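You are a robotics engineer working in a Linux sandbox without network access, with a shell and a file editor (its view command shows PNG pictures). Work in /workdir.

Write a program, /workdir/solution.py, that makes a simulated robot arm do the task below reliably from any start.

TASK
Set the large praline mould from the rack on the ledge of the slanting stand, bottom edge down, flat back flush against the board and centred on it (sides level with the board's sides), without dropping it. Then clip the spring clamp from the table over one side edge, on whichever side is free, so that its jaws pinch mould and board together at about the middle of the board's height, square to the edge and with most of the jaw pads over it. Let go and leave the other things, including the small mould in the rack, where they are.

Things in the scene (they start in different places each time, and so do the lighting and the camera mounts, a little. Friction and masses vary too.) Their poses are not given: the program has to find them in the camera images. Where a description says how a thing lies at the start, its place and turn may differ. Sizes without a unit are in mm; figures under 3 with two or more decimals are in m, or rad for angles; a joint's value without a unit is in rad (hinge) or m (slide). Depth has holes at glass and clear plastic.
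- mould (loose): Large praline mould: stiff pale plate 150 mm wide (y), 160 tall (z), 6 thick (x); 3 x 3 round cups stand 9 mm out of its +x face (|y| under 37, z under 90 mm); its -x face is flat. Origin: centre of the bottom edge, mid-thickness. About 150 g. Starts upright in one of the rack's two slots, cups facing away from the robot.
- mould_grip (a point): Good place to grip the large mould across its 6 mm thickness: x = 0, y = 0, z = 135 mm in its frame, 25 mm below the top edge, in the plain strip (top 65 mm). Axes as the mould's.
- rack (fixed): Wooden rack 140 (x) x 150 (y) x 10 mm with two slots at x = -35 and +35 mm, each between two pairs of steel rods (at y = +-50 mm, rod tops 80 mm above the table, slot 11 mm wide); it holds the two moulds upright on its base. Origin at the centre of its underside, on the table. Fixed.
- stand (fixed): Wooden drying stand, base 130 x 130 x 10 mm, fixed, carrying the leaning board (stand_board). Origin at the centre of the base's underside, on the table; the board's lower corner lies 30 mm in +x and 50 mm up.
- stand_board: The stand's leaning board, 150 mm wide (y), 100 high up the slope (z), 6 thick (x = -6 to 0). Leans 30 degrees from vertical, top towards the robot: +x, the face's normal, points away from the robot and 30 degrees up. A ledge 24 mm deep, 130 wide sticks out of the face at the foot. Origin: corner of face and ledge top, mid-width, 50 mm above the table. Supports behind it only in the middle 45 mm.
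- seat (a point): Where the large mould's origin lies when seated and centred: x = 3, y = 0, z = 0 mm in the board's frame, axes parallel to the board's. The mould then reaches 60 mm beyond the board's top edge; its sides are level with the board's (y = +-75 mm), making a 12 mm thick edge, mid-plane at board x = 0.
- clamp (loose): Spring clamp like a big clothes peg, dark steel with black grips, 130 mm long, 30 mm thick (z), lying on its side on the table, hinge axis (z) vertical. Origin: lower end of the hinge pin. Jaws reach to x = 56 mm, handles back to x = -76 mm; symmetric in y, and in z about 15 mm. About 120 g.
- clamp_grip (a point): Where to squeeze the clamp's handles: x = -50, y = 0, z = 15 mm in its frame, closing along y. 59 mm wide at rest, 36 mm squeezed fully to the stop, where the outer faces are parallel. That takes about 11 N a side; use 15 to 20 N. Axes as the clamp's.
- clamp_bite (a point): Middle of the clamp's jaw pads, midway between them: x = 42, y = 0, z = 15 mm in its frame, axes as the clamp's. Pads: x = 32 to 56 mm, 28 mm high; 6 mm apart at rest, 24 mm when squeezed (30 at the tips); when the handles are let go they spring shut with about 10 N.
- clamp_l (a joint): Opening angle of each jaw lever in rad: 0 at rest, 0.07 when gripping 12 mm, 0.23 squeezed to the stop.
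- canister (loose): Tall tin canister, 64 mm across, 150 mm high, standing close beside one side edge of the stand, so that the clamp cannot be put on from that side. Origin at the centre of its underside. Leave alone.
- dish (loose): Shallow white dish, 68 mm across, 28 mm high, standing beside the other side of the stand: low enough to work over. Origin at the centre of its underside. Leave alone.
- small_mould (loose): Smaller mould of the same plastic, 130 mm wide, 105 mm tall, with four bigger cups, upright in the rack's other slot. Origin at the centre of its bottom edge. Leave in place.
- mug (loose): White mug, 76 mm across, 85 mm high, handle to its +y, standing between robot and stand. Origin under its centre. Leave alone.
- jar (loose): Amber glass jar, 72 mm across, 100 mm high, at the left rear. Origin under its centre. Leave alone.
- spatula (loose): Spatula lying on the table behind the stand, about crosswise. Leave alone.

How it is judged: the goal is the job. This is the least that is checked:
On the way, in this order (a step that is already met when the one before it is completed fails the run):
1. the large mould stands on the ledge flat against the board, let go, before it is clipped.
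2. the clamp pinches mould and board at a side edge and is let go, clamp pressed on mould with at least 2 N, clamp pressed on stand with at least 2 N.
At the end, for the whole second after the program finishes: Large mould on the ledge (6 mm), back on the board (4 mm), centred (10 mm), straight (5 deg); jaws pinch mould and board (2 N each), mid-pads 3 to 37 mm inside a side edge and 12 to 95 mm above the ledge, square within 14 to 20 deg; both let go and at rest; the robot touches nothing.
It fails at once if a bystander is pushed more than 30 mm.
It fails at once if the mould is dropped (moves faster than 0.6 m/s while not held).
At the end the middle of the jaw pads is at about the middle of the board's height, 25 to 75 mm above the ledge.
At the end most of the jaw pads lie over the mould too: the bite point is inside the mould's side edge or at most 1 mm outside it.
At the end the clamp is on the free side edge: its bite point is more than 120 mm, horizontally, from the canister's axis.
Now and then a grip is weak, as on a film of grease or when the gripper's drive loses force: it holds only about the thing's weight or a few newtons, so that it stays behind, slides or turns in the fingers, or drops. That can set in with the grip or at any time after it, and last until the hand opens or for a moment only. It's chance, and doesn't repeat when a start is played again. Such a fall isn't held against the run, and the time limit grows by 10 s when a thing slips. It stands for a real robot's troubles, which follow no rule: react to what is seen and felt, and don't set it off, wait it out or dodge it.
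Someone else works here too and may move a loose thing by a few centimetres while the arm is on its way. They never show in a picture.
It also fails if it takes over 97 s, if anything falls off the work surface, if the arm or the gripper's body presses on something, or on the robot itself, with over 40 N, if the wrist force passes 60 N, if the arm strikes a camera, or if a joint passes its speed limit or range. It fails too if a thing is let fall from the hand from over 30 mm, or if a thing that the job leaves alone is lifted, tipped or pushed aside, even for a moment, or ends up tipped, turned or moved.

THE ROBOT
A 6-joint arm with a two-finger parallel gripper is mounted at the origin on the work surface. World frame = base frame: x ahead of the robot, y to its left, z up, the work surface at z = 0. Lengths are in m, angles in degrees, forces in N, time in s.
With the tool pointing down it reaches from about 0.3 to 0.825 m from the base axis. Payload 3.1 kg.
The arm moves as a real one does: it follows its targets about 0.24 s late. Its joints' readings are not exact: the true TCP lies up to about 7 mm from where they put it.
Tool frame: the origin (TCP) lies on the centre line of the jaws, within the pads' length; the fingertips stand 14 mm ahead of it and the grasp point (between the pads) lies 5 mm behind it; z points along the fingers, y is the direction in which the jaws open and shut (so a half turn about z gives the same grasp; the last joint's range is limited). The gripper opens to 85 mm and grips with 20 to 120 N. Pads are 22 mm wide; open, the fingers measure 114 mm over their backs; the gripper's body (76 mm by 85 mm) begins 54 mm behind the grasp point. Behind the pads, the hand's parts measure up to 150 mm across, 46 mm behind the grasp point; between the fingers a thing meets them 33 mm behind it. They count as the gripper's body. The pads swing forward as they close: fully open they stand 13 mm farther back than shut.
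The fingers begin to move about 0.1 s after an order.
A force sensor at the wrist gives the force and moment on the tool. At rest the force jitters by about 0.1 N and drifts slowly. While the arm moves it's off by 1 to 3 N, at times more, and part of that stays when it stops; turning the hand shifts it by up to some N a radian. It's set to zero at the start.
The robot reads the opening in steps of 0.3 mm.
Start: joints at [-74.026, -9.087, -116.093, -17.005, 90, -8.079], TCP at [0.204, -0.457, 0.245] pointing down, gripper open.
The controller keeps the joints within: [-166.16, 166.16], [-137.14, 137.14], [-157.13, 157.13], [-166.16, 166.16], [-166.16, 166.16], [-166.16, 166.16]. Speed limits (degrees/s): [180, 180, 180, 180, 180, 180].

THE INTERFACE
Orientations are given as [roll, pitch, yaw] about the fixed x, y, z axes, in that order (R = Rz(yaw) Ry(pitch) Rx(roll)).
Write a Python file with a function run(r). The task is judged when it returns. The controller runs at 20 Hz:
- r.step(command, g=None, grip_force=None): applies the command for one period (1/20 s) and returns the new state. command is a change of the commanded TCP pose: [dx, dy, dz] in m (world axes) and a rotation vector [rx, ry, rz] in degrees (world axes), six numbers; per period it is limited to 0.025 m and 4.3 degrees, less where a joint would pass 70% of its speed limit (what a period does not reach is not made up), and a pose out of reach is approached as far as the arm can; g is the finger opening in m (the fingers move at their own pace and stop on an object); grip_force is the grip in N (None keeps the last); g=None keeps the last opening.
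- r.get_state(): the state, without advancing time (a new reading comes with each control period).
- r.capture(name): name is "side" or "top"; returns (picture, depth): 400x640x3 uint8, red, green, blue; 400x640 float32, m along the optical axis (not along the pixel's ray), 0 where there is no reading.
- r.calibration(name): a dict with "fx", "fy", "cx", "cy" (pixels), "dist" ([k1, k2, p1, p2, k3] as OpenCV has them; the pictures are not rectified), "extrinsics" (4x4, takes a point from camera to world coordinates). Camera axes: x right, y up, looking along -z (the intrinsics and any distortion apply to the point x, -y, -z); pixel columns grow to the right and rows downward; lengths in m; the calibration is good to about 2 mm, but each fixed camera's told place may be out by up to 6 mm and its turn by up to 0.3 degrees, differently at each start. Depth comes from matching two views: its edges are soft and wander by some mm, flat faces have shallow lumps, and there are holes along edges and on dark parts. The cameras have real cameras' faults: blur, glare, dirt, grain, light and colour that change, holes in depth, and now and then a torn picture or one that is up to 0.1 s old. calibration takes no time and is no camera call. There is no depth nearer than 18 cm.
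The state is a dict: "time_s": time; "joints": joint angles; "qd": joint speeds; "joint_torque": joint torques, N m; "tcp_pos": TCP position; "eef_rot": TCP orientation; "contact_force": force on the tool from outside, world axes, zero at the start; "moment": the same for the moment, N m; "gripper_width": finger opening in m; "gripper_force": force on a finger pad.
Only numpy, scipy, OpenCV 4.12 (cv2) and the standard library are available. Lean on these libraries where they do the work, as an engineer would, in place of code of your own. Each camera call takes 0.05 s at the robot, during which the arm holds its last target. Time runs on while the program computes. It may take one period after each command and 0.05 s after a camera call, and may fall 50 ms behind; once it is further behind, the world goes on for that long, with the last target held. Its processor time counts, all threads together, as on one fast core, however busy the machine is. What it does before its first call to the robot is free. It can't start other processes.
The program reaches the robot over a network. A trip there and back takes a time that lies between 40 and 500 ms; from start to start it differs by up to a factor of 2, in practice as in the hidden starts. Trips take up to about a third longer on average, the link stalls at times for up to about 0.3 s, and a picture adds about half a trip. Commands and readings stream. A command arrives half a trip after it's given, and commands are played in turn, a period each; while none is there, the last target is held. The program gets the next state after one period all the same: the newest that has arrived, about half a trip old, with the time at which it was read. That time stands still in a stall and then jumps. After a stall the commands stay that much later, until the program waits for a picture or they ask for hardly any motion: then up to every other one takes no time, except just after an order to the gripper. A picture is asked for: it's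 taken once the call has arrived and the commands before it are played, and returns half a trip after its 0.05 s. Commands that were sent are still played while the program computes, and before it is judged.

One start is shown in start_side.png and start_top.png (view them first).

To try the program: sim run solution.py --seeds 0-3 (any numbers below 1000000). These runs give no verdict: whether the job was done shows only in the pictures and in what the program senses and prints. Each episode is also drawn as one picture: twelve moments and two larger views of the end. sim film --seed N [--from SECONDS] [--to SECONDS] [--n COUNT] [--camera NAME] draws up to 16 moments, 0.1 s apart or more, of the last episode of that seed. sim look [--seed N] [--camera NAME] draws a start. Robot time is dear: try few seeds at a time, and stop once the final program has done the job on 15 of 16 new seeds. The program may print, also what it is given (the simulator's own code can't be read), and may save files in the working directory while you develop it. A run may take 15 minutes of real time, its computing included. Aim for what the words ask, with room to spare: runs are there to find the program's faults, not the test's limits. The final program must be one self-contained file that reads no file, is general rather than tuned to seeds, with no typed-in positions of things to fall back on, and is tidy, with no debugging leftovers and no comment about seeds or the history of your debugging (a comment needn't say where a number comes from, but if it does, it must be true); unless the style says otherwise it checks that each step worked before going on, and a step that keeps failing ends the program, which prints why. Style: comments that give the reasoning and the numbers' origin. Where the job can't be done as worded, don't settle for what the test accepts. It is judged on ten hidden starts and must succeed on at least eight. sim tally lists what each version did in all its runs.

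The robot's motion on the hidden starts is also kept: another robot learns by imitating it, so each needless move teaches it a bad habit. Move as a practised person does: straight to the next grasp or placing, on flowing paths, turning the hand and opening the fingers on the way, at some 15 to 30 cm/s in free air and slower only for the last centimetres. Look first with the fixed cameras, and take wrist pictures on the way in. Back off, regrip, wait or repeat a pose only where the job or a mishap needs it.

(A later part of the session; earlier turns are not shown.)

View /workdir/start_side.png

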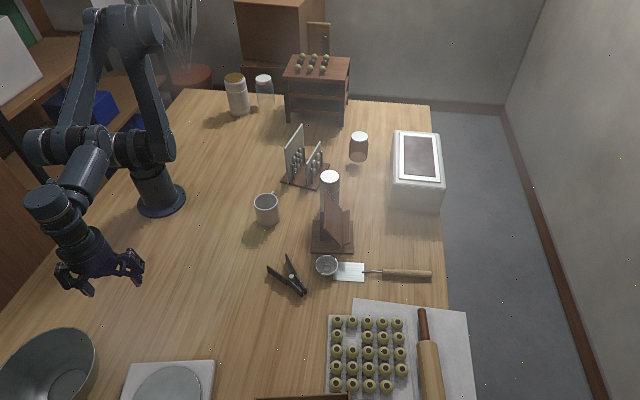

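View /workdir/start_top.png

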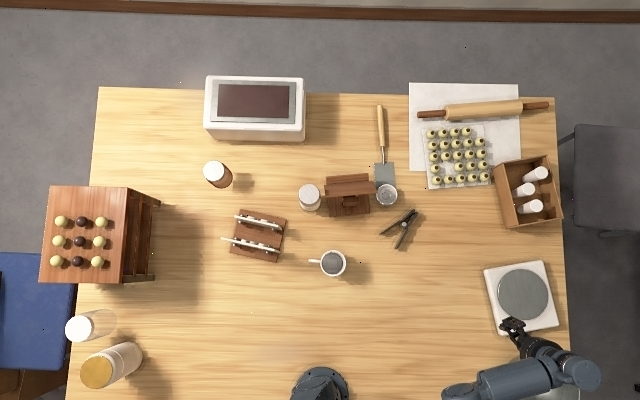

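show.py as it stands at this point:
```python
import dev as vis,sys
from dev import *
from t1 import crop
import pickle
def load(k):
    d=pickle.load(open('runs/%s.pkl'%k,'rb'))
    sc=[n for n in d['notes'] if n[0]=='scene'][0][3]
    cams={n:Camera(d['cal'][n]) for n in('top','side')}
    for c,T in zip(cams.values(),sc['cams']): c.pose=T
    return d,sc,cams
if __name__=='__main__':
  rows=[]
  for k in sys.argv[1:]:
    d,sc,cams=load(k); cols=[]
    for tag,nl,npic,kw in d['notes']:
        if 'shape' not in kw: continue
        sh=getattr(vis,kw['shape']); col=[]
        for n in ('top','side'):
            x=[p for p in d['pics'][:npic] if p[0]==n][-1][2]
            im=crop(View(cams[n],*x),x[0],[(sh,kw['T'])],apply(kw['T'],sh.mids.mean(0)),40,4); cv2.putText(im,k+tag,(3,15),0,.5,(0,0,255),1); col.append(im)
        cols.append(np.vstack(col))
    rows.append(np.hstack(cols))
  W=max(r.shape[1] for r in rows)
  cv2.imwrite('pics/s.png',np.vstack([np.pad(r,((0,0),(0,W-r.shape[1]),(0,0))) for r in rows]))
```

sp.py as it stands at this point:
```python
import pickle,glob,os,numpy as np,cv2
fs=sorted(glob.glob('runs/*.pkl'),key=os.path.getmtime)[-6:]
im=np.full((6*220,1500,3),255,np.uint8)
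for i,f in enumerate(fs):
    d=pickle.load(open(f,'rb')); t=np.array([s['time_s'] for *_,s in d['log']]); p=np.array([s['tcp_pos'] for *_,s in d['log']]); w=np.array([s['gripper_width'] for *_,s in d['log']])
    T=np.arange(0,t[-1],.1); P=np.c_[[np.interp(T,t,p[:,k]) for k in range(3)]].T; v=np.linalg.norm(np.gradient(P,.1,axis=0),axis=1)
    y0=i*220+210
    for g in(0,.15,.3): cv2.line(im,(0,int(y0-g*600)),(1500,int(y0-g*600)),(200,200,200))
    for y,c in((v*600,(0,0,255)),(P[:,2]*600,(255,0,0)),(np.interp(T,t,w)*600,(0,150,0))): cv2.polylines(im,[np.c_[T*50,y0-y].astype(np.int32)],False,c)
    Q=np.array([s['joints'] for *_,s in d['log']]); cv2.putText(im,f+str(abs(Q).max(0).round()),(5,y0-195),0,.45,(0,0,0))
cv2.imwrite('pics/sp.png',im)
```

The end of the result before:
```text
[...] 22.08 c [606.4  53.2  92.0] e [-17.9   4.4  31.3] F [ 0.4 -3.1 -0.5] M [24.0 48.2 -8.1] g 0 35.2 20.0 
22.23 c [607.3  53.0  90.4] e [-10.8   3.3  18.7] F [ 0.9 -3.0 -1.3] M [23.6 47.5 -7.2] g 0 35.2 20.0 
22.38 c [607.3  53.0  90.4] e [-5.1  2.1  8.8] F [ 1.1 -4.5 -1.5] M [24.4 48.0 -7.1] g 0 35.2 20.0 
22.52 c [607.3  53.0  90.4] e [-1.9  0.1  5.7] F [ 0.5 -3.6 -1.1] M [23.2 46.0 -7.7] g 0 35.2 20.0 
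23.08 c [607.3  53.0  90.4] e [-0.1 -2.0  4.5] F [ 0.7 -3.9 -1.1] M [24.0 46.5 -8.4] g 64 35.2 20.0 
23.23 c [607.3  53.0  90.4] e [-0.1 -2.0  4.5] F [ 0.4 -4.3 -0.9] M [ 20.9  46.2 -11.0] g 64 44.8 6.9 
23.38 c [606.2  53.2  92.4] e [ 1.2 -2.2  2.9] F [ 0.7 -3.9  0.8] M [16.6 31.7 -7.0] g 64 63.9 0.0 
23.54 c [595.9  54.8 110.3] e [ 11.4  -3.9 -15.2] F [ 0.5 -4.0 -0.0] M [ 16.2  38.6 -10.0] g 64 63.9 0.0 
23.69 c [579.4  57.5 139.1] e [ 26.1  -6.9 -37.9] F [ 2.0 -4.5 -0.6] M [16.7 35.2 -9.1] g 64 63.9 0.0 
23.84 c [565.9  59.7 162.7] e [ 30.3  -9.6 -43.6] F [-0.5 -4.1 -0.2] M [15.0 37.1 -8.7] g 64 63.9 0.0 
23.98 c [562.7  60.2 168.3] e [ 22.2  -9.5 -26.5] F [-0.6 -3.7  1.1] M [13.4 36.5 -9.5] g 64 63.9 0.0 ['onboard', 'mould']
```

```bash
cd /workdir && ls data runs | tr '\n' ' '; cat t15.py; cat > j1.py <<'E'
from show import *
rows=[]
for k in ('36480','37691'):
    d,sc,cams=load(k)
    for n in ('top','side'):
        P=[p[2] for p in d['pics'] if p[0]==n]
        a,b=P[0][0],P[-1][0]
        dep=cv2.applyColorMap(np.clip((P[0][1]-0.8)*300,0,255).astype(np.uint8),cv2.COLORMAP_JET); dep[P[0][1]==0]=0
        rows.append(np.hstack([a[...,::-1],cv2.absdiff(a,b)[...,::-1]*2,dep]))
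cv2.imwrite('pics/j.png',np.vstack(rows))
E
python j1.py
```

View /workdir/pics/j.png

```text
data: c0_868.pkl c1_869.pkl c2_865.pkl c3_866.pkl c_34661.pkl c_35087.pkl c_35677.pkl c_35723.pkl c_35976.pkl c_36018.pkl c_36072.pkl c_36940.pkl c_37046.pkl c_38096.pkl c_38176.pkl c_38338.pkl c_38410.pkl c_38662.pkl c_38693.pkl c_38782.pkl  runs: 34661.pkl 34981.pkl 35087.pkl 35431.pkl 35677.pkl 35723.pkl 35736.pkl 35976.pkl 36018.pkl 36072.pkl 36124.pkl 36480.pkl 36732.pkl 36940.pkl 37046.pkl 37182.pkl 37256.pkl 37427.pkl 37691.pkl 38096.pkl 38165.pkl 38176.pkl 38218.pkl 38338.pkl 38410.pkl 38662.pkl 38693.pkl 38782.pkl import dev,old,glob,time,pickle,numpy as np
np.set_printoptions(suppress=True,precision=1,linewidth=200)
class Fake:
    def __init__(s,d): s.d=d
    def get_state(s): return s.d['state']
    def calibration(s,n): return s.d[n+'_cal']
    def capture(s,n): return s.d[n][0]
D=[(f[5:12],pickle.load(open(f,'rb'))) for f in sorted(glob.glob('data/c*.pkl'))]
for k in('37046','34661','38693','35723'):
    d=pickle.load(open('runs/%s.pkl'%k,'rb')); e={'state':d['s0']}
    for n in('top','side'): e[n+'_cal']=d['cal'][n]; e[n]=[[p[2] for p in d['pics'] if p[0]==n][0]]
    D.append(('r'+k,e))
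for k,d in D:
    o=''
    for m in(old,dev):
        kw={}; m.note=lambda *a,**k:kw.update(k)
        t=time.process_time(); j=m.Job(Fake(d)); t=time.process_time()-t; vs=j.look()
        q=[m.align([v],sh,T,m.sigma((.01,.01,0),(0,0,0)),(),3)[1] for sh,T in((m.STAND,kw['S']),(m.MOULD,kw['M']),(m.RACK,kw['Rk']),(m.CLAMP,kw['K']),(m.CANISTER_LID,kw['C'])) for v in vs]
        dd=[m.deviation(kw['S'],m.locate([v],m.STAND,[kw['S']],m.sigma((3,3,0),(0,0,1)))[0])[0][:2] for v in vs]
        o+=' | t%.2f q%.2f %s %s'%(t,sum(q),dd[0],dd[1])
    print(k,o)
```

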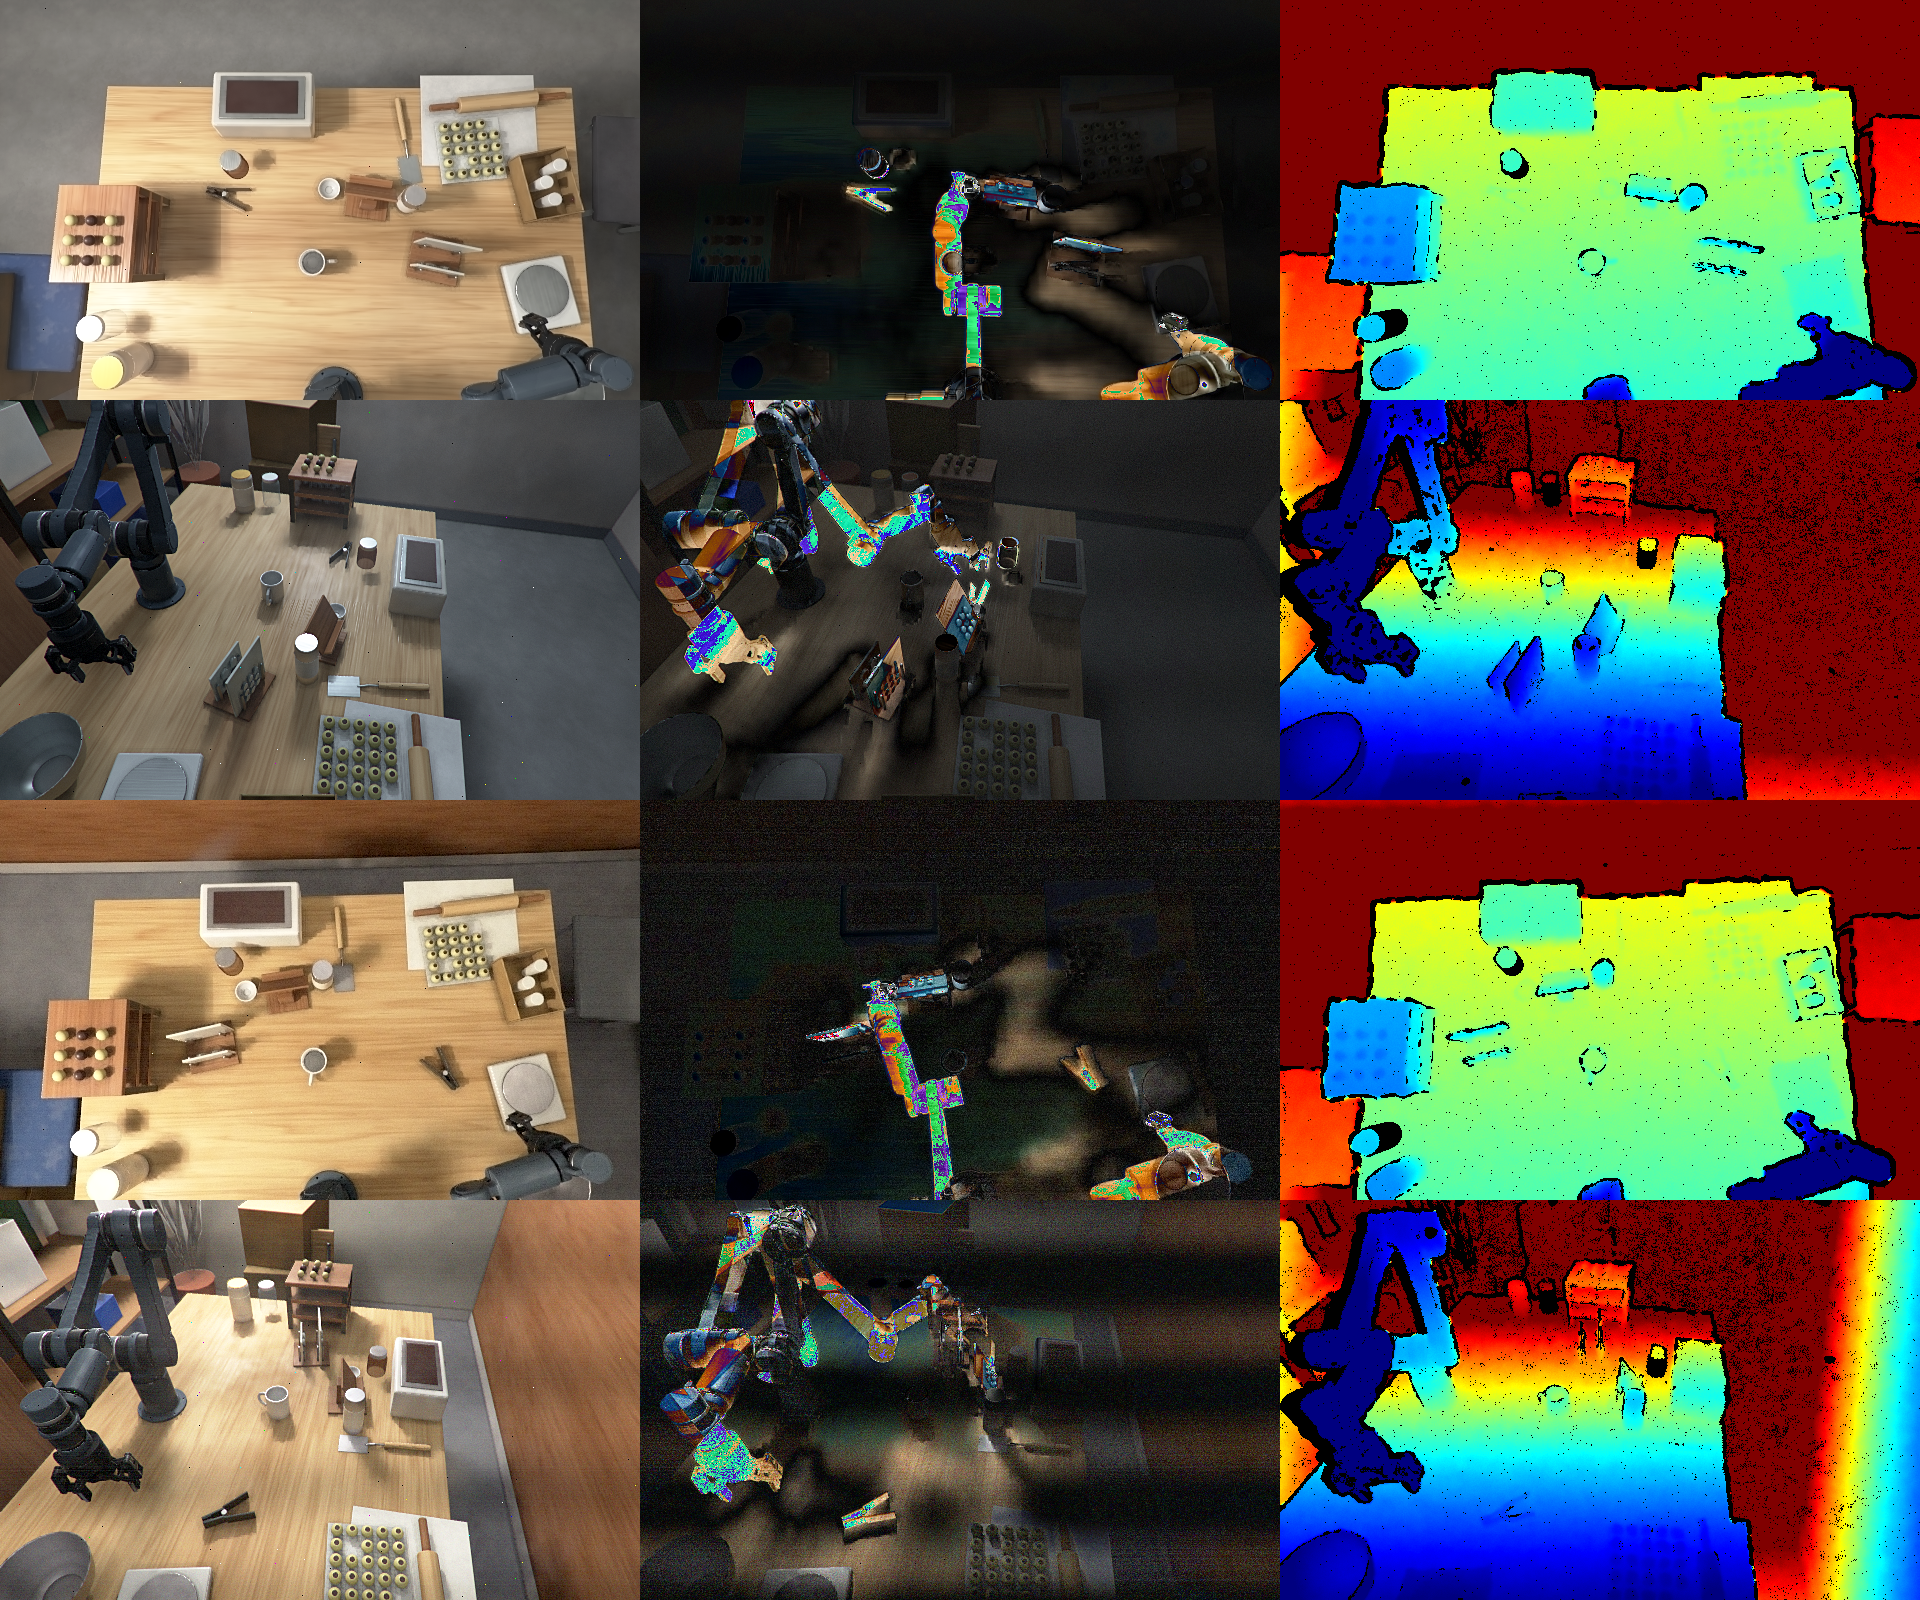

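```bash
cd /workdir && cat > scenes.py <<'E'
import dev,glob,pickle,numpy as np
np.set_printoptions(suppress=True,precision=1,linewidth=200)
class Fake:
    def __init__(s,d): s.d=d
    def get_state(s): return s.d['state']
    def calibration(s,n): return s.d[n+'_cal']
    def capture(s,n): return s.d[n][0]
def scenes():
    D={}
    for f in sorted(glob.glob('data/c*.pkl')): D[f[5:-4].replace('c_','')]=pickle.load(open(f,'rb'))
    for f in sorted(glob.glob('runs/*.pkl')):
        d=pickle.load(open(f,'rb')); e={'state':d['s0']}
        for n in('top','side'): e[n+'_cal']=d['cal'][n]; e[n]=[[p[2] for p in d['pics'] if p[0]==n][0]]
        D[f[5:-4]]=e
    dev.note=lambda *a,**k:None
    for k,d in D.items(): yield k,dev.Job(Fake(d))
E
cat > j2.py <<'E'
from scenes import *
from dev import *
for k,j in scenes():
    H=j.heights
    s,jar=next(search(abs(H-0.1)<0.012,lambda x,y:np.hypot(x,y)<34,0.044,[0],(MAP[...,0]>0.55)&(MAP[...,1]>0.2)))
    G=j.clamp@CLAMP_GRIP
    p=apply(inv(G),np.dstack([MAP,H]))*1e3
    m=(H>0.045)
    d=np.hypot(np.maximum(abs(p[...,0])-20,0),np.maximum(abs(p[...,1])-75,0)); i=np.argmin(np.where(m,d,1e9))
    print(k,'clamp',fmt(j.clamp)[[0,1,5]],'jar %.2f'%s,fmt(jar)[:2],'rel',fmt(inv(G)@jar)[:2],'dist %.0f'%np.linalg.norm(fmt(inv(j.clamp)@jar)[:2]),'nearest tall %.0f'%d.ravel()[i],p.reshape(-1,3)[i], 'clipjar',fmt(inv(j.clip_pose(50)@CLAMP_GRIP)@jar@shift(z=100))[:3])
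E
OMP_NUM_THREADS=1 python j2.py
```

```bash
cd /workdir && python show.py 37691 36480
```

View /workdir/pics/s.png

```text
c0_868 clamp [ 516.4  226.1 -157. ] jar 0.90 [688. 348.] rel [-167.6  -45. ] dist 210 nearest tall 112 [ 62.3 178.8 173. ] clipjar [-213.3  118.8  -62.9]
c1_869 clamp [460.2 286.8  40.6] jar 0.91 [672. 336.] rel [ 230.9 -100.4] dist 217 nearest tall 57 [  45.6 -126.1  100. ] clipjar [395.5 -99.1 -51.5]
c2_865 clamp [ 421.   235.9 -168.4] jar 0.92 [692. 320.] rel [-244.4  -27.9] dist 284 nearest tall 26 [-35.1  96.5  40.6] clipjar [ 461.5 -100.7  -52.4]
c3_866 clamp [524.2 298.    6.1] jar 0.86 [680. 304.] rel [193.5 -10.5] dist 156 nearest tall 140 [160.4 -19.1  80.9] clipjar [-255.9  -17.8   16. ]
34661 clamp [465.2 216.1 -73.4] jar 0.86 [708. 288.] rel [ 38.5 253.2] dist 253 nearest tall 44 [ 58.7  96.9 173. ] clipjar [-23.2  73.9 -36.9]
35087 clamp [567.  273.3 -79.6] jar 0.89 [660. 344.] rel [-14.8 104.3] dist 117 nearest tall 0 [-12.7  71.3  79.6] clipjar [477.1  28.3  22.1]
35677 clamp [ 400.6 -218.2   34.4] jar 0.87 [668. 248.] rel [521.9 233.8] dist 537 nearest tall 51 [ 52.2 114.   28.2] clipjar [441.8 -32.2 -12.8]
35723 clamp [ 359.  -333.    31.8] jar 0.89 [712. 336.] rel [690.2 383.1] dist 756 nearest tall 107 [-109.3 -133.5   28.1] clipjar [472.  -38.4 -16.4]
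35976 clamp [583.3 207.6   4.9] jar 0.91 [692. 264.] rel [151.1  47. ] dist 122 nearest tall 94 [  57.1 -161.8   75.7] clipjar [510.2  -3.5   3.7]
36018 clamp [437.  247.7  91.7] jar 0.83 [700. 320.] rel [ 102.6 -265. ] dist 273 nearest tall 50 [ -60.8 -104.2   52.3] clipjar [ 443.1 -149.7  -80.7]
36072 clamp [480.4 282.1 116.4] jar 0.90 [652. 292.] rel [ -29.6 -158.1] dist 172 nearest tall 56 [ -33.2 -129.5   82.9] clipjar [514.4 -57.8 -27.6]
36940 clamp [441.6 351.7  50.5] jar 0.89 [676. 348.] rel [ 184.2 -183.3] dist 234 nearest tall 137 [138.9 142.2  53.4] clipjar [510.1 -21.6  -6.7]
37046 clamp [ 524.8 -310.7   -5.3] jar 0.89 [704. 328.] rel [157.5 652.5] dist 663 nearest tall 44 [ 38.6 115.2  29. ] clipjar [-251.2   42.2  -18.6]
38096 clamp [ 556.4 -270.9  -41.3] jar 0.89 [688. 344.] rel [-268.7  549. ] dist 629 nearest tall 98 [-38.2 171.2  69.6] clipjar [-159.6   38.3  -16.4]
38176 clamp [ 465.8 -275.6   49.9] jar 0.92 [676. 260.] rel [583.1 184.3] dist 575 nearest tall 203 [-134.8 -242.5   30.9] clipjar [375.  -44.9 -20.2]
38338 clamp [ 456.4 -281.7 -125.8] jar 0.88 [672. 284.] rel [-547.  -155.8] dist 605 nearest tall 114 [ -95.  -160.4   29.7] clipjar [378.3 -88.4 -45.3]
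38410 clamp [447.6 226.6 -63.8] jar 0.90 [708. 304.] rel [ 83.7 267.8] dist 272 nearest tall 172 [ 66.  240.9  80.2] clipjar [461.6 -39.2 -16.9]
38662 clamp [ 365.7 -428.4  -36.4] jar 0.86 [672. 308.] rel [-152.5  774.4] dist 797 nearest tall 101 [  59.9 -167.3   28.8] clipjar [350.2 -12.4  -1.4]
38693 clamp [ 461.3  406.6 -149.7] jar 0.90 [692. 324.] rel [-119.6  187.7] dist 245 nearest tall 15 [-26.4 -89.1 207.2] clipjar [417.6 -43.7 -19.5]
38782 clamp [ 484.9 -277.5   -7.8] jar 0.92 [680. 460.] rel [131.4 757.1] dist 763 nearest tall 192 [130.5 232.2 173. ] clipjar [569.  -47.7 -21.8]
34981 clamp [ 516.4  225.1 -157. ] jar 0.92 [688. 348.] rel [-168.   -45.9] dist 211 nearest tall 111 [ 62.  177.9 173. ] clipjar [-214.2  119.2  -63.1]
35431 clamp [ 469.8 -232.6   71.1] jar 0.85 [708. 300.] rel [619.1 -52.4] dist 583 nearest tall 195 [214.8  41.4  31.8] clipjar [361.3  -2.2   4.5]
35736 clamp [ 535.7 -271.9   42.1] jar 0.89 [700. 332.] rel [564.8 338. ] dist 626 nearest tall 186 [-131.7 -224.2   46.5] clipjar [358.8 -69.3 -34.3]
36124 clamp [ 420.6  234.8 -168.5] jar 0.92 [692. 320.] rel [-244.9  -29.4] dist 284 nearest tall 26 [-35.8  95.4  40.6] clipjar [ 461.3 -101.1  -52.6]
36480 clamp [589.3 338.6  77.4] jar 0.90 [676. 308.] rel [ 27.  -91.3] dist 92 nearest tall 0 [ 16.1 -60.9  85.7] clipjar [-281.1   27.    -9.9]
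36732 clamp [524.6 297.4   6.2] jar 0.86 [680. 304.] rel [193.2 -10.1] dist 156 nearest tall 140 [160.1 -18.6  80.9] clipjar [-256.5  -18.    16.2]
37182 clamp [436.9 164.9 -92.8] jar 0.91 [652. 336.] rel [-143.3  206.5] dist 275 nearest tall 133 [153.4 -47.4  29.6] clipjar [543.8  -0.2   5.6]
37256 clamp [421.6 319.7 163.6] jar 0.90 [696. 320.] rel [-225.2  -77.7] dist 274 nearest tall 122 [-133.3  120.3  173. ] clipjar [-127.2   52.7  -24.7]
37427 clamp [460.2 286.8  40.6] jar 0.91 [672. 336.] rel [ 230.8 -100.5] dist 217 nearest tall 57 [  45.5 -126.   100. ] clipjar [395.5 -99.  -51.4]
37691 clamp [ 361.6 -364.5 -145.6] jar 0.92 [712. 284.] rel [-617.6 -337. ] dist 737 nearest tall 187 [ 30.1 261.7  36.2] clipjar [-18.   91.6 -47.2]
38165 clamp [ 529.5 -188.9  104.6] jar 0.92 [684. 296.] rel [ 468.5 -271.4] dist 509 nearest tall 146 [166.4  13.6  30. ] clipjar [383.2  19.2  16.8]
38218 clamp [509.7 372.5  58.5] jar 0.90 [680. 264.] rel [  34.4 -201.9] dist 202 nearest tall 96 [  33.4 -169.6   79. ] clipjar [355.6 -47.2 -21.5]
```

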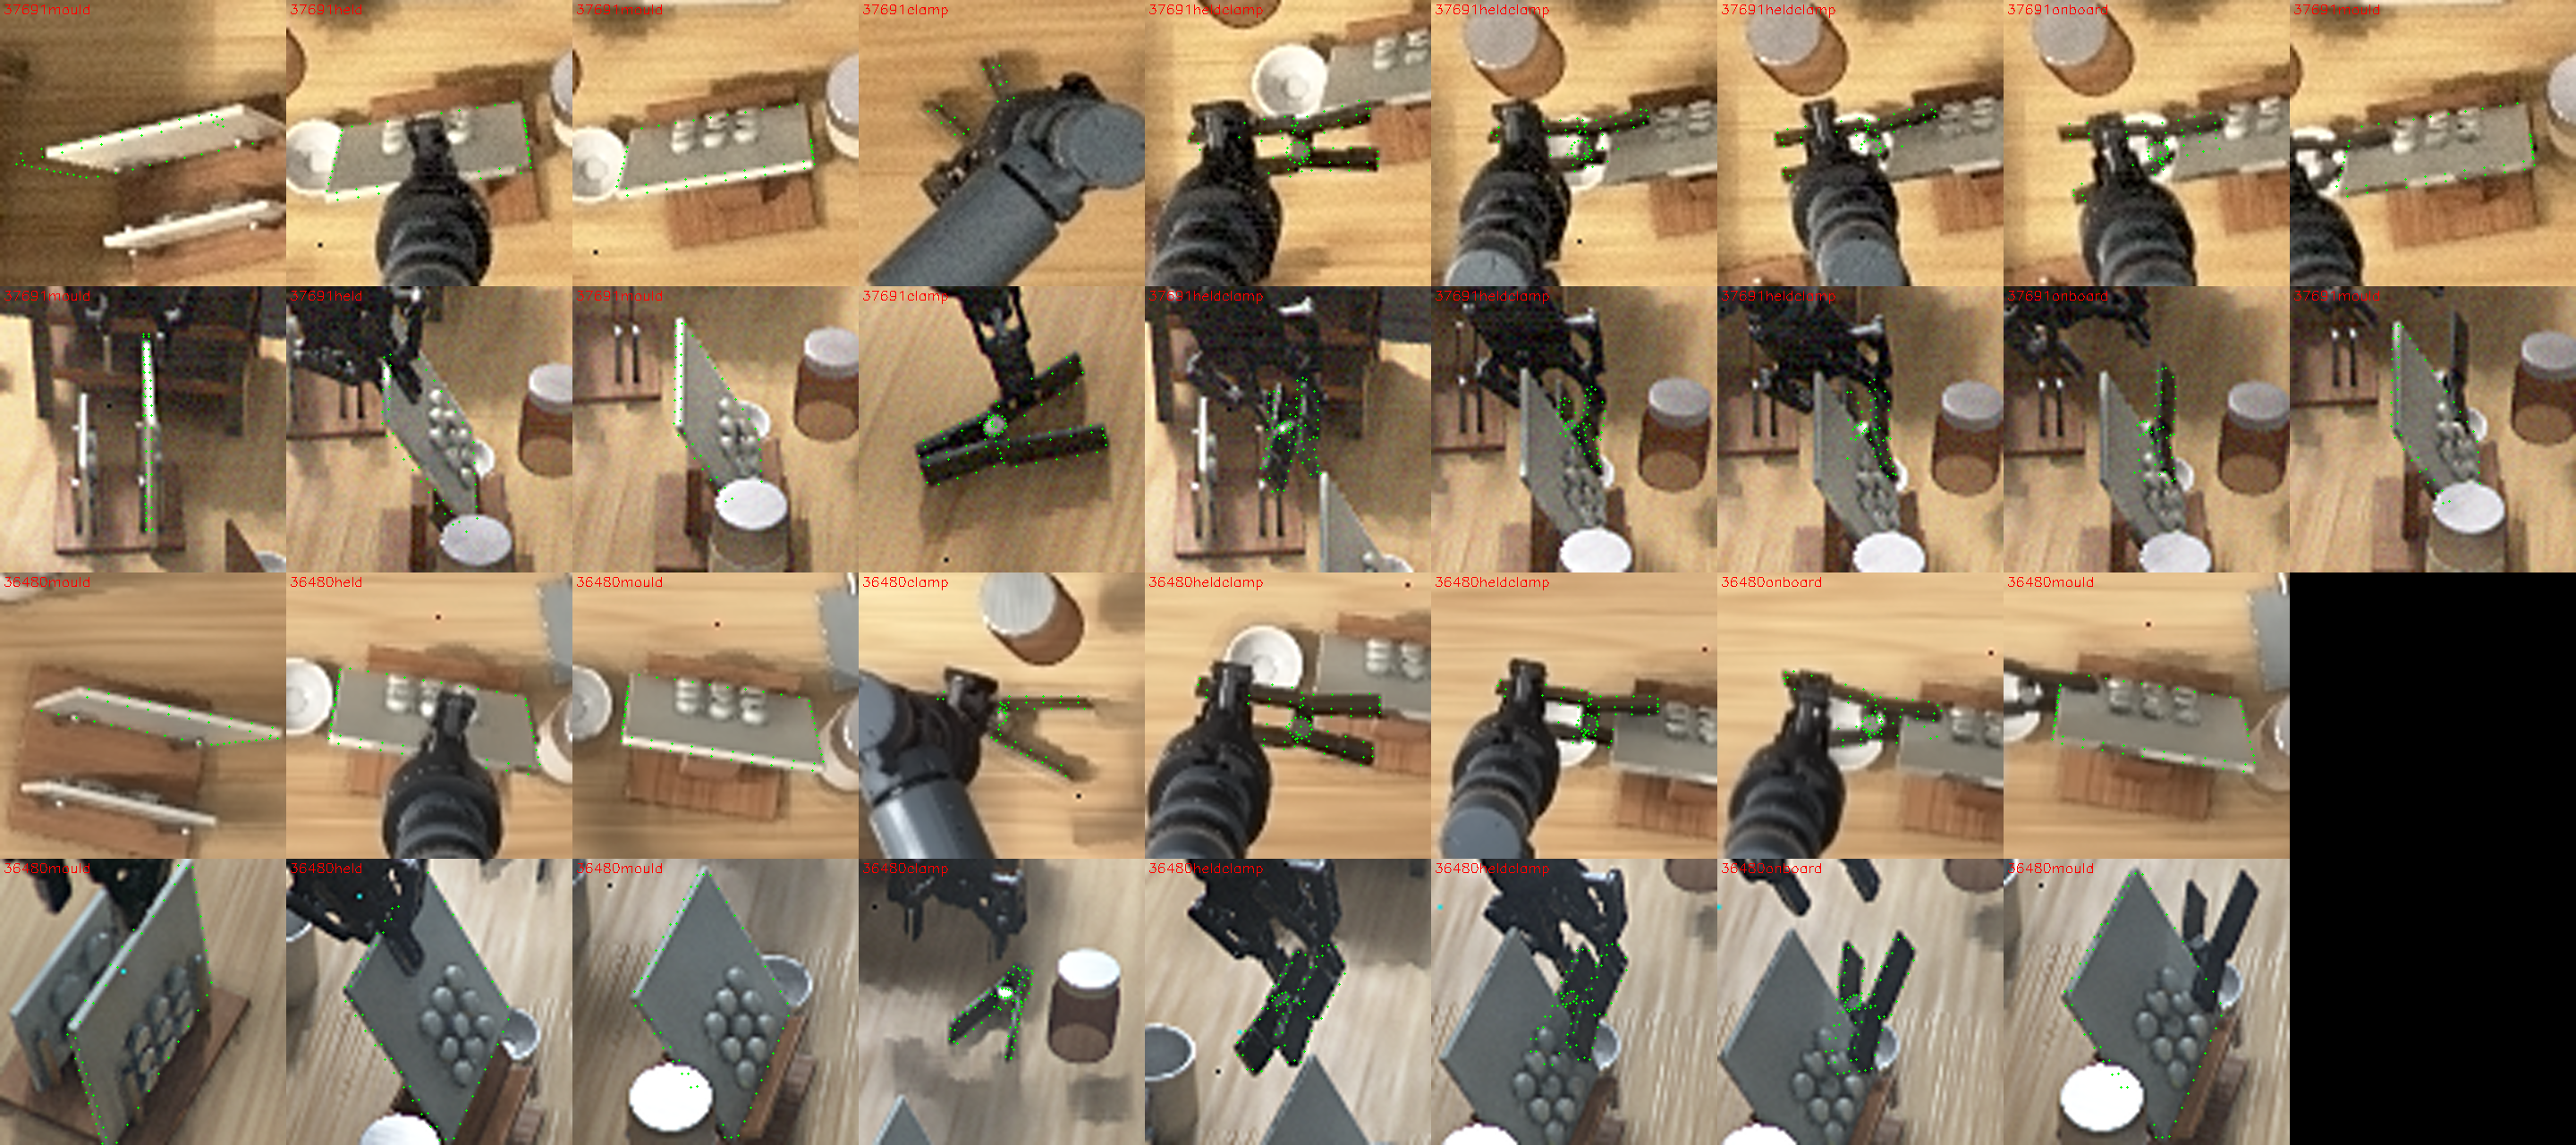

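```bash
cd /workdir && cat inj.py; cat > j3.py <<'E'
from show import *
import glob,os
np.set_printoptions(suppress=True,precision=1,linewidth=200)
def tcp_of(d,st):
    off=START[:3,3]-d['s0']['tcp_pos']
    T=pose(st['tcp_pos'],Rotation.from_euler('xyz',st['eef_rot'],degrees=True).as_rotvec())
    return pose(apply(on_table(0,0,azimuth(T)-azimuth(START)),off))@T
def cases():
  for f in sorted(glob.glob('runs/*.pkl'),key=os.path.getmtime):
    k=f[5:-4]
    try: d,sc,cams=load(k)
    except Exception as e: continue
    grip=None
    for tag,nl,npic,kw in d['notes']:
        if tag=='clamp': grip=None
        if tag!='heldclamp': continue
        P=d['pics'][npic-2:npic]; views=[View(cams[p[0]],*p[2]) for p in P]; tcp=tcp_of(d,P[-1][3])
        first=grip is None
        if first: grip=min((CLAMP_GRIP@turned(z=z)@DOWN for z in(0,180)),key=lambda g:np.linalg.norm(deviation(kw['T'],tcp@inv(g))[1]))
        yield k,first,views,tcp,grip,[(STAND,sc['S']),(MOULD,sc['S']@BOARD@shift(3))],kw['T']
        grip=inv(kw['T'])@tcp
if __name__=='__main__':
  for k,first,views,tcp,grip,scen,T in cases():
    expected=tcp@inv(grip)
    starts=[expected@CLAMP_GRIP@turned(y=a)@inv(CLAMP_GRIP) for a in range(-15,80,15)]
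    a=locate(views,CLAMP_SQUEEZED,[expected],sigma((5,3,3),(.4,.8,.4)),scen); b=locate(views,CLAMP_SQUEEZED,starts,sigma((5,4,5),(.5,5,.5)),scen)
    print(k,int(first),'%.2f %.2f r%.2f'%(a[1],b[1],b[1]/a[1]),fmt(inv(expected@CLAMP_GRIP)@a[0]@CLAMP_GRIP)[[0,1,2,4]],fmt(inv(expected@CLAMP_GRIP)@b[0]@CLAMP_GRIP)[[0,1,2,4]])
E
OMP_NUM_THREADS=1 python j3.py
```

```text

_step=_Proxy.step
_done={}
def _inj(s,c,g=None,grip_force=None):
    st=s.r.get_state(); tags=[n[0] for n in s.notes]; z=st['tcp_pos'][2]; w=st['gripper_width']
    hm=g==0 and 0.004<w<0.008; hc=g==0 and 0.03<w<0.042 and 'clamp' in tags
    trig=dict(slot=(hm and z>.15,.012,12), ledge=(hm and 'held' in tags,.012,10), slide=(hm and z>.3,.0075,2),
      drop=(hc and z>.2,.075,10), lowdrop=(hc and z>.05,.075,10), droop=(hc and z>.2,.05,8), spring=(hc and 'heldclamp' in tags and z<.15,.056,14))
    for m in MODES:
        if m not in _done and trig[m][0]: _done[m]=[trig[m][1],trig[m][2]]; print('INJECT',m,st['time_s'])
        if m in _done and _done[m][1]>0:
            _done[m][1]-=1
            if g==0: g=_done[m][0]
    return _step(s,c,g,grip_force)
_Proxy.step=_inj
34981 1 0.27 0.19 r0.73 [16.9 -1.6 -6.2 -0.3] [ 1.4  1.3  6.8 30.3]
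36732 1 0.18 0.32 r1.77 [12.6  8.1  4.4  0.7] [  4.4   2.3 -17.5   4.9]
35087 1 0.33 0.33 r1.00 [ 6.3  2.9 -6.9 -0.4] [ 6.4  2.8 -6.7 -0.6]
35087 0 0.28 0.28 r0.98 [ 0.9 -0.6 -0.1  0.1] [ 0.7 -0.6  0.1  0.7]
37427 1 0.32 0.35 r1.09 [10.8 -2.  -8.5  0.8] [10.9 -0.8 -9.9  3.2]
37427 0 0.30 0.30 r1.01 [ 0.  -1.4  0.6 -0.4] [-0.2 -1.6  0.8 -0.5]
36124 1 0.17 0.17 r0.96 [ 1.6 -5.5 -9.4  0.1] [ -4.8  -5.4 -10.2  -1.5]
36124 0 0.31 0.30 r0.99 [ 0.7  1.1 -2.8  0.1] [ 0.8  1.2 -2.8  0.5]
38693 1 0.35 0.36 r1.04 [6.6 2.2 0.9 0.3] [ 7.   2.8 -0.1  1. ]
38693 0 0.33 0.33 r1.00 [-0.  -0.1 -2.2 -0.2] [ 0.  -0.2 -2.2 -0.6]
35976 1 0.30 0.30 r1.00 [3.  3.6 1.3 0.6] [3.  3.7 1.3 1.4]
35976 0 0.33 0.33 r1.00 [-0.8 -0.6 -0.8 -0.1] [-0.9 -0.7 -0.8 -0.6]
38176 1 0.32 0.33 r1.03 [ 2.4  1.9 -0.3  0. ] [ 2.3  2.  -0.7  1. ]
38176 0 0.25 0.27 r1.05 [-0.7 -1.4  0.9  0.3] [-2.2  0.1 -3.2  5.2]
36018 1 0.28 0.29 r1.04 [ 6.3  0.  -3.  -1.2] [ 6.9 -0.4 -3.6 -3.7]
36018 0 0.30 0.30 r1.00 [-0.3 -0.7  0.5  0.4] [-0.4 -0.7  0.6  1.5]
34661 1 0.26 0.26 r1.02 [ 5.6 -3.3  0.   1.1] [ 5.6 -3.2  0.3  1.6]
34661 0 0.29 0.30 r1.01 [ 0.4  1.2 -0.4  0.3] [ 0.5  1.2 -3.2 -3.8]
35677 1 0.24 0.24 r1.02 [6.1 1.  0.6 0.2] [6.1 1.  0.6 0.5]
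35677 0 0.21 0.21 r1.00 [ 0.4  0.3 -0.9  0.3] [ 0.3  0.2 -0.8  0.5]
38662 1 0.30 0.30 r1.01 [ 4.1 -0.1 -3.2  0. ] [ 4.1  0.  -3.5  0.2]
38662 0 0.24 0.24 r1.01 [-1.8 -1.2  0.9  0. ] [-1.8 -1.3  1.   0.2]
38410 1 0.30 0.29 r0.99 [-0.  -0.9 -0.2  0.5] [-0.3 -0.8  0.4  1.9]
38410 0 0.28 0.29 r1.01 [ 0.8 -0.4 -0.3 -0.2] [ 0.9 -0.2 -0.4 -0.6]
36940 1 0.32 0.33 r1.03 [ 7.2  3.2 -1.2  0.5] [ 7.4  3.4 -1.4  0.7]
36940 0 0.33 0.33 r1.01 [-1.3 -1.6  1.1 -0.2] [-1.7 -1.8  1.4 -1. ]
35723 1 0.26 0.26 r1.01 [ 7.   0.3 -1.   1.5] [ 6.1  1.5 -2.2  7.4]
35723 0 0.20 0.25 r1.28 [ 8.7  5.1  2.1 -0.1] [-3.8  1.3  7.3 -8.3]
35723 0 0.33 0.33 r1.00 [ 0.4 -2.   3.   0.3] [ 0.2 -2.2  3.4  1. ]
38782 1 0.34 0.35 r1.03 [6.1 2.7 0.8 2.1] [6.4 2.4 1.8 3.8]
38782 0 0.28 0.29 r1.01 [-3.3  0.6 -0.1  0.2] [-3.6  0.4  0.6  0.7]
37046 1 0.26 0.27 r1.04 [ 5.  -1.8 -2.8 -0.1] [ 5.  -1.6 -3.1 -0.4]
37046 0 0.15 0.17 r1.12 [ 6.9 -4.2  4.6 -0.1] [-3.6 -0.2  7.7 -9.8]
37046 0 0.22 0.23 r1.03 [ 3.  -0.4 -6.2  0.8] [ 2.7 -0.6 -5.4  3.2]
38218 1 0.34 0.35 r1.01 [ 3.7  1.3 -2.6  0.3] [ 3.6  1.3 -2.2  1.7]
38218 0 0.31 0.32 r1.02 [-0.8 -1.4 -0.2  0.3] [-2.1 -1.  -0.4  2.8]
37256 1 0.21 0.22 r1.05 [13.2 -2.2  8.2  1.2] [15.6  1.5  5.7 -8.7]
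37256 0 0.30 0.34 r1.12 [ 2.2  1.2 -9.2 -1.2] [  3.2   1.2 -13.1  -7.4]
38165 1 0.31 0.31 r1.00 [ 4.9 -1.2 -2.2 -0.4] [ 5.  -1.3 -2.1 -0.4]
38165 0 0.27 0.28 r1.01 [ 0.2  0.3 -2.  -0.2] [ 0.1  0.2 -2.1 -0.1]
35431 1 0.34 0.34 r0.99 [ 6.8  2.2 -2.6  1. ] [ 6.8  2.  -2.   2.2]
35431 0 0.35 0.36 r1.01 [-3.  -2.2  2.3 -0.1] [-3.5 -2.2  2.3 -0.5]
37182 1 0.32 0.32 r1.01 [ 2.4  6.4 -2.9 -0.7] [ 2.3  6.3 -3.4 -1.7]
37182 0 0.30 0.30 r1.00 [-0.3 -1.2 -0.7 -0.6] [-0.2 -1.3 -0.7 -0.9]
35736 1 0.28 0.28 r1.03 [9.9 0.9 1.5 2. ] [9.5 1.2 2.3 4.9]
35736 0 0.32 0.33 r1.02 [-3.9 -0.2 -0.2  0.7] [-4.1 -0.1 -0.2  2.2]
36480 1 0.32 0.33 r1.04 [16.3 -1.3 -3.6  0.5] [16.6 -1.4 -3.   1.5]
36480 0 0.26 0.27 r1.02 [ 1.  -0.  -0.8 -0.2] [ 1.2  0.1 -1.2 -1.8]
37691 1 0.24 0.26 r1.06 [ 9.4 -6.9 -2.6  0.1] [10.2 -6.8 -6.9 -4. ]
37691 0 0.27 0.31 r1.15 [ 0.6  1.7 -2.1 -0.4] [ -1.2   1.1 -10.5  -9.6]
37691 0 0.30 0.32 r1.07 [ 2.3 -0.   2.1  0.4] [2.  0.5 5.8 4.9]
```

```bash
cd /workdir && python - <<'E'
import cv2,numpy as np
a=cv2.imread('pics/part_0_100.png');b=cv2.imread('pics/part_1_100.png')
def c(im,i,x,y): 
    r,q=divmod(i,4); return cv2.resize(im[r*225+y:r*225+y+80,q*300+x:q*300+x+90],None,fx=3,fy=3,interpolation=cv2.INTER_CUBIC)
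cv2.imwrite('pics/z.png',np.vstack([np.hstack([c(a,i,90,40) for i in range(9,16)]),np.hstack([c(b,i,70,70) for i in range(9,16)])]))
E
cat > j4.py <<'E'
from j3 import *
rng=np.random.default_rng(1)
for k,first,views,tcp,grip,scen,T in cases():
  if k not in('37691','37256','38176','36124'): continue
  for n in range(6):
    expected=tcp@inv(grip)@shift(*rng.normal(0,2,3))
    a=locate(views,CLAMP_SQUEEZED,[expected],sigma((5,3,3),(.4,.8,.4)),scen); o=''
    for lo in(-15,15):
        starts=[expected@CLAMP_GRIP@turned(y=a)@inv(CLAMP_GRIP) for a in range(lo,80,15)]
        b=locate(views,CLAMP_SQUEEZED,starts,sigma((5,4,5),(.5,5,.5)),scen)
        o+=' r%.2f %s'%(b[1]/a[1],fmt(inv(tcp@inv(grip)@CLAMP_GRIP)@b[0]@CLAMP_GRIP)[[0,1,2,4]])
    print(k,int(first),'%.2f'%a[1],fmt(inv(tcp@inv(grip)@CLAMP_GRIP)@a[0]@CLAMP_GRIP)[[0,1,2,4]],o)
E
OMP_NUM_THREADS=1 python j4.py
```

View /workdir/pics/z.png

```text
36124 1 0.11 [ 4.4  2.9  3.8 -0.2]  r1.72 [ -3.7  -5.6 -10.1  -1.8] r1.53 [-5.7 -8.2 -5.6  3.1]
36124 1 0.11 [ 4.2  3.2  3.7 -0.1]  r1.57 [ -5.   -4.6 -11.4  -1.8] r1.64 [ -6.9 -10.5   2.9   8.6]
36124 1 0.11 [ 4.4  3.1  3.7 -0.2]  r1.58 [-4.8 -5.5 -9.7 -0.8] r1.58 [ -6.5 -10.    2.7   8.8]
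36124 1 0.18 [  1.5  -5.3 -10.    0.1]  r0.93 [ -5.   -4.9 -11.   -1.7] r0.94 [-6.2 -7.9 -6.   2.5]
36124 1 0.17 [-4.9 -6.3 -8.   0. ]  r0.99 [ -5.2  -4.2 -12.4  -2.7] r0.97 [ -5.  -10.1   7.6  13.5]
36124 1 0.17 [  1.6  -4.9 -10.3  -0.2]  r0.96 [ -4.9  -5.  -10.8  -1.8] r0.93 [-5.9 -8.1 -5.9  2.7]
36124 0 0.30 [ 1.5  1.2 -2.8  0.2]  r1.00 [ 1.5  1.3 -2.7  0.6] r0.99 [ 0.8  0.9 -2.   0.9]
36124 0 0.30 [ 1.5  1.2 -2.6  0.4]  r0.99 [ 1.3  1.2 -2.4  0.6] r0.97 [ 1.   1.1 -2.4  1.5]
36124 0 0.30 [-0.   0.4 -1.7  0.4]  r1.01 [ 1.3  1.1 -2.5  0.7] r1.00 [ 0.1  0.9 -2.1  0.8]
36124 0 0.30 [ 0.8  0.8 -2.4  0.6]  r0.99 [ 0.7  0.8 -1.9  1. ] r0.99 [ 0.7  0.8 -1.9  1. ]
36124 0 0.31 [ 1.1  0.8 -2.9 -0.1]  r1.01 [ 1.3  1.  -2.5  0.6] r1.00 [ 1.1  1.1 -2.7  0.5]
36124 0 0.30 [ 0.9  1.2 -3.2 -0.1]  r1.01 [ 1.   1.1 -2.8  0.2] r0.99 [ 0.8  1.  -2.5  0.5]
38176 1 0.32 [ 2.7  1.5  1.  -0.1]  r1.05 [2.3 1.8 0.  1.4] r1.05 [2.3 1.8 0.  1.4]
38176 1 0.32 [2.5 1.6 0.5 0. ]  r1.04 [ 2.   1.9 -0.4  0.9] r1.04 [ 2.   1.9 -0.4  0.9]
38176 1 0.32 [ 2.6  1.6  0.4 -0. ]  r1.03 [2.1 1.7 0.  1.5] r1.03 [2.1 1.7 0.  1.5]
38176 1 0.33 [ 2.4  1.9 -0.3  0. ]  r0.99 [ 2.4  1.9 -0.3  0.3] r1.02 [ 1.9  2.9 -2.3  1.4]
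38176 1 0.32 [ 2.3  1.7  0.  -0. ]  r1.03 [ 2.2  1.9 -0.3  1.6] r1.03 [ 2.2  1.9 -0.3  1.6]
38176 1 0.33 [ 2.3  1.7 -0.1 -0.1]  r1.02 [ 1.9  2.  -0.5  1.8] r1.02 [ 1.9  2.  -0.5  1.8]
38176 0 0.25 [-0.7 -1.3  0.5  0.3]  r1.04 [-1.6 -0.5 -1.8  3.9] r1.04 [-1.6 -0.5 -1.8  3.9]
38176 0 0.25 [-0.7 -1.3  0.8  0.3]  r1.07 [-2.1  0.  -2.7  5.3] r1.07 [-2.1  0.  -2.7  5.3]
38176 0 0.25 [-0.6 -1.4  0.7  0.2]  r1.06 [-2.3  0.3 -3.5  5.1] r1.06 [-2.3  0.3 -3.5  5.1]
38176 0 0.25 [-0.6 -1.4  0.8  0.2]  r1.08 [-2.2 -0.  -2.8  5.1] r1.08 [-2.2 -0.  -2.8  5.1]
38176 0 0.25 [-0.6 -1.3  0.   0.4]  r1.09 [-2.2  0.2 -3.2  5.1] r1.09 [-2.2  0.2 -3.2  5.1]
38176 0 0.25 [-0.6 -1.4  0.5  0.2]  r1.07 [-2.1 -0.  -2.6  5. ] r1.07 [-2.1 -0.  -2.6  5. ]
37256 1 0.21 [13.6 -1.4  9.   1.4]  r1.04 [ 16.1   1.5   4.9 -10. ] r0.83 [-2.  -2.9 -1.3 18.5]
37256 1 0.23 [14.3 -5.8 -7.3 -1.3]  r1.20 [ 14.4  -6.2 -12.4  -7.4] r0.78 [ 1.8  0.4 13.9 34.7]
37256 1 0.20 [12.7 -2.   8.6  1.5]  r1.09 [15.2 -1.9  8.6  3.2] r0.86 [ 1.6 -0.3 12.6 32.7]
37256 1 0.22 [14.2 -4.4 -3.5 -0.9]  r1.08 [ 16.5  -0.3  -1.1 -14. ] r0.79 [ -3.5 -10.7 -15.5  26.8]
37256 1 0.21 [13.4 -1.6  8.5  1.5]  r1.34 [ 14.1  -6.8 -12.8  -7.8] r0.84 [ 2.2  0.6 14.5 34.6]
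37256 1 0.21 [13.4 -1.3  9.1  1.3]  r1.05 [15.7  1.2  5.3 -9. ] r0.87 [ 1.4  0.4 14.2 35. ]
37256 0 0.30 [ 1.8  1.1 -9.7 -1. ]  r1.12 [  3.2   1.3 -13.   -7.1] r1.00 [  2.    0.7 -11.7  -3.2]
37256 0 0.30 [ 2.1  1.1 -9.7 -1.3]  r1.11 [  3.2   1.3 -13.1  -7.4] r1.00 [  2.    0.8 -11.6  -3.7]
37256 0 0.30 [ 2.1  0.9 -9.7 -1.1]  r1.12 [  3.7   1.4 -13.   -8. ] r1.06 [  2.3   1.2 -12.3  -4.8]
37256 0 0.29 [ 4.4  2.  -7.9 -0.8]  r1.16 [  3.3   1.2 -13.1  -7.4] r1.11 [  2.2   0.6 -12.6  -4.8]
37256 0 0.22 [-0.   7.9  4.6 -0.6]  r1.51 [  3.    1.2 -12.9  -7.1] r1.47 [  2.5   0.9 -13.   -6. ]
37256 0 0.30 [ 2.1  1.1 -9.7 -1.1]  r1.12 [  3.    1.1 -13.   -7. ] r0.92 [  1.6   0.6 -10.2  -1. ]
37691 1 0.25 [ 9.7 -6.4 -2.4 -0.1]  r1.07 [ 10.7  -5.8 -10.6  -8.8] r0.75 [-5.6 -7.  -1.2 12.2]
37691 1 0.24 [ 9.8 -6.1 -1.8 -0.1]  r1.08 [ 11.2  -5.7 -10.8 -10.2] r0.78 [-5.6 -7.   0.5 14.5]
37691 1 0.24 [ 9.5 -6.7 -2.6 -0.1]  r1.08 [ 11.4  -5.7 -10.9 -10.4] r0.75 [-5.9 -7.  -5.   7.6]
37691 1 0.25 [ 9.5 -6.6 -2.6  0.1]  r1.10 [ 11.6  -5.7 -11.9 -11.9] r0.98 [ 8.5 -7.7 -1.3  3.7]
37691 1 0.25 [ 9.5 -6.5 -3.4 -0.4]  r1.03 [ 11.2  -5.8 -11.2 -10.6] r0.75 [-6.2 -7.2 -1.8 12.7]
37691 1 0.17 [-0.2 -0.9 -8.9 -0.5]  r1.61 [ 11.9  -5.3 -10.5 -11.4] r1.00 [-4.7 -6.3 -3.1  8.1]
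37691 0 0.27 [-1.8  1.2 -4.3 -1. ]  r1.12 [ -0.1   1.7 -11.  -11.5] r1.00 [-3.4 -0.5 -6.6 -1.3]
37691 0 0.27 [-0.9  1.3 -2.4 -0.6]  r1.14 [ -1.2   1.1 -11.7 -10.8] r1.09 [ -2.1   0.8 -10.   -6.5]
37691 0 0.27 [-0.2  1.6 -2.3 -0.6]  r1.14 [-1.3  1.5 -8.9 -7.9] r1.00 [-3.6 -0.5 -6.3 -0.5]
37691 0 0.27 [-2.4  0.6 -4.8 -0.8]  r1.13 [  0.    1.6 -11.  -11.6] r1.08 [-2.5  0.4 -9.1 -5.5]
37691 0 0.27 [-0.7  1.1 -2.7 -0.4]  r1.14 [ -1.1   0.9 -11.5 -10.6] r0.99 [  0.9  -4.4 -20.2  -1. ]
37691 0 0.26 [ 1.1  1.8 -1.4  0.1]  r1.16 [-0.9  1.3 -9.1 -8.1] r0.95 [  4.6  -3.4 -17.3  -0.6]
37691 0 0.31 [1.9 0.2 1.6 0.4]  r1.07 [1.9 0.4 5.6 4.8] r0.97 [-0.1 -3.2 -3.1  7.9]
37691 0 0.31 [1.9 0.  1.4 0.3]  r1.05 [1.8 0.3 5.5 4.8] r1.08 [1.6 0.4 6.4 6.5]
37691 0 0.31 [ 1.7 -0.1  1.   0.5]  r1.06 [1.7 0.  5.1 4.6] r1.06 [1.5 0.3 6.1 6.7]
37691 0 0.30 [2.3 0.4 2.4 0.4]  r1.04 [2.1 0.4 5.2 4.3] r1.14 [1.7 0.2 5.4 5.6]
37691 0 0.30 [ 1.9 -0.6  0.7  0.3]  r1.04 [1.9 0.  4.5 4.3] r1.05 [ 1.3 -0.2  5.3  6.6]
37691 0 0.30 [ 2.3 -0.   2.   0.4]  r1.10 [2.  0.4 6.  5. ] r1.11 [ 1.4 -0.   5.2  6.3]
```

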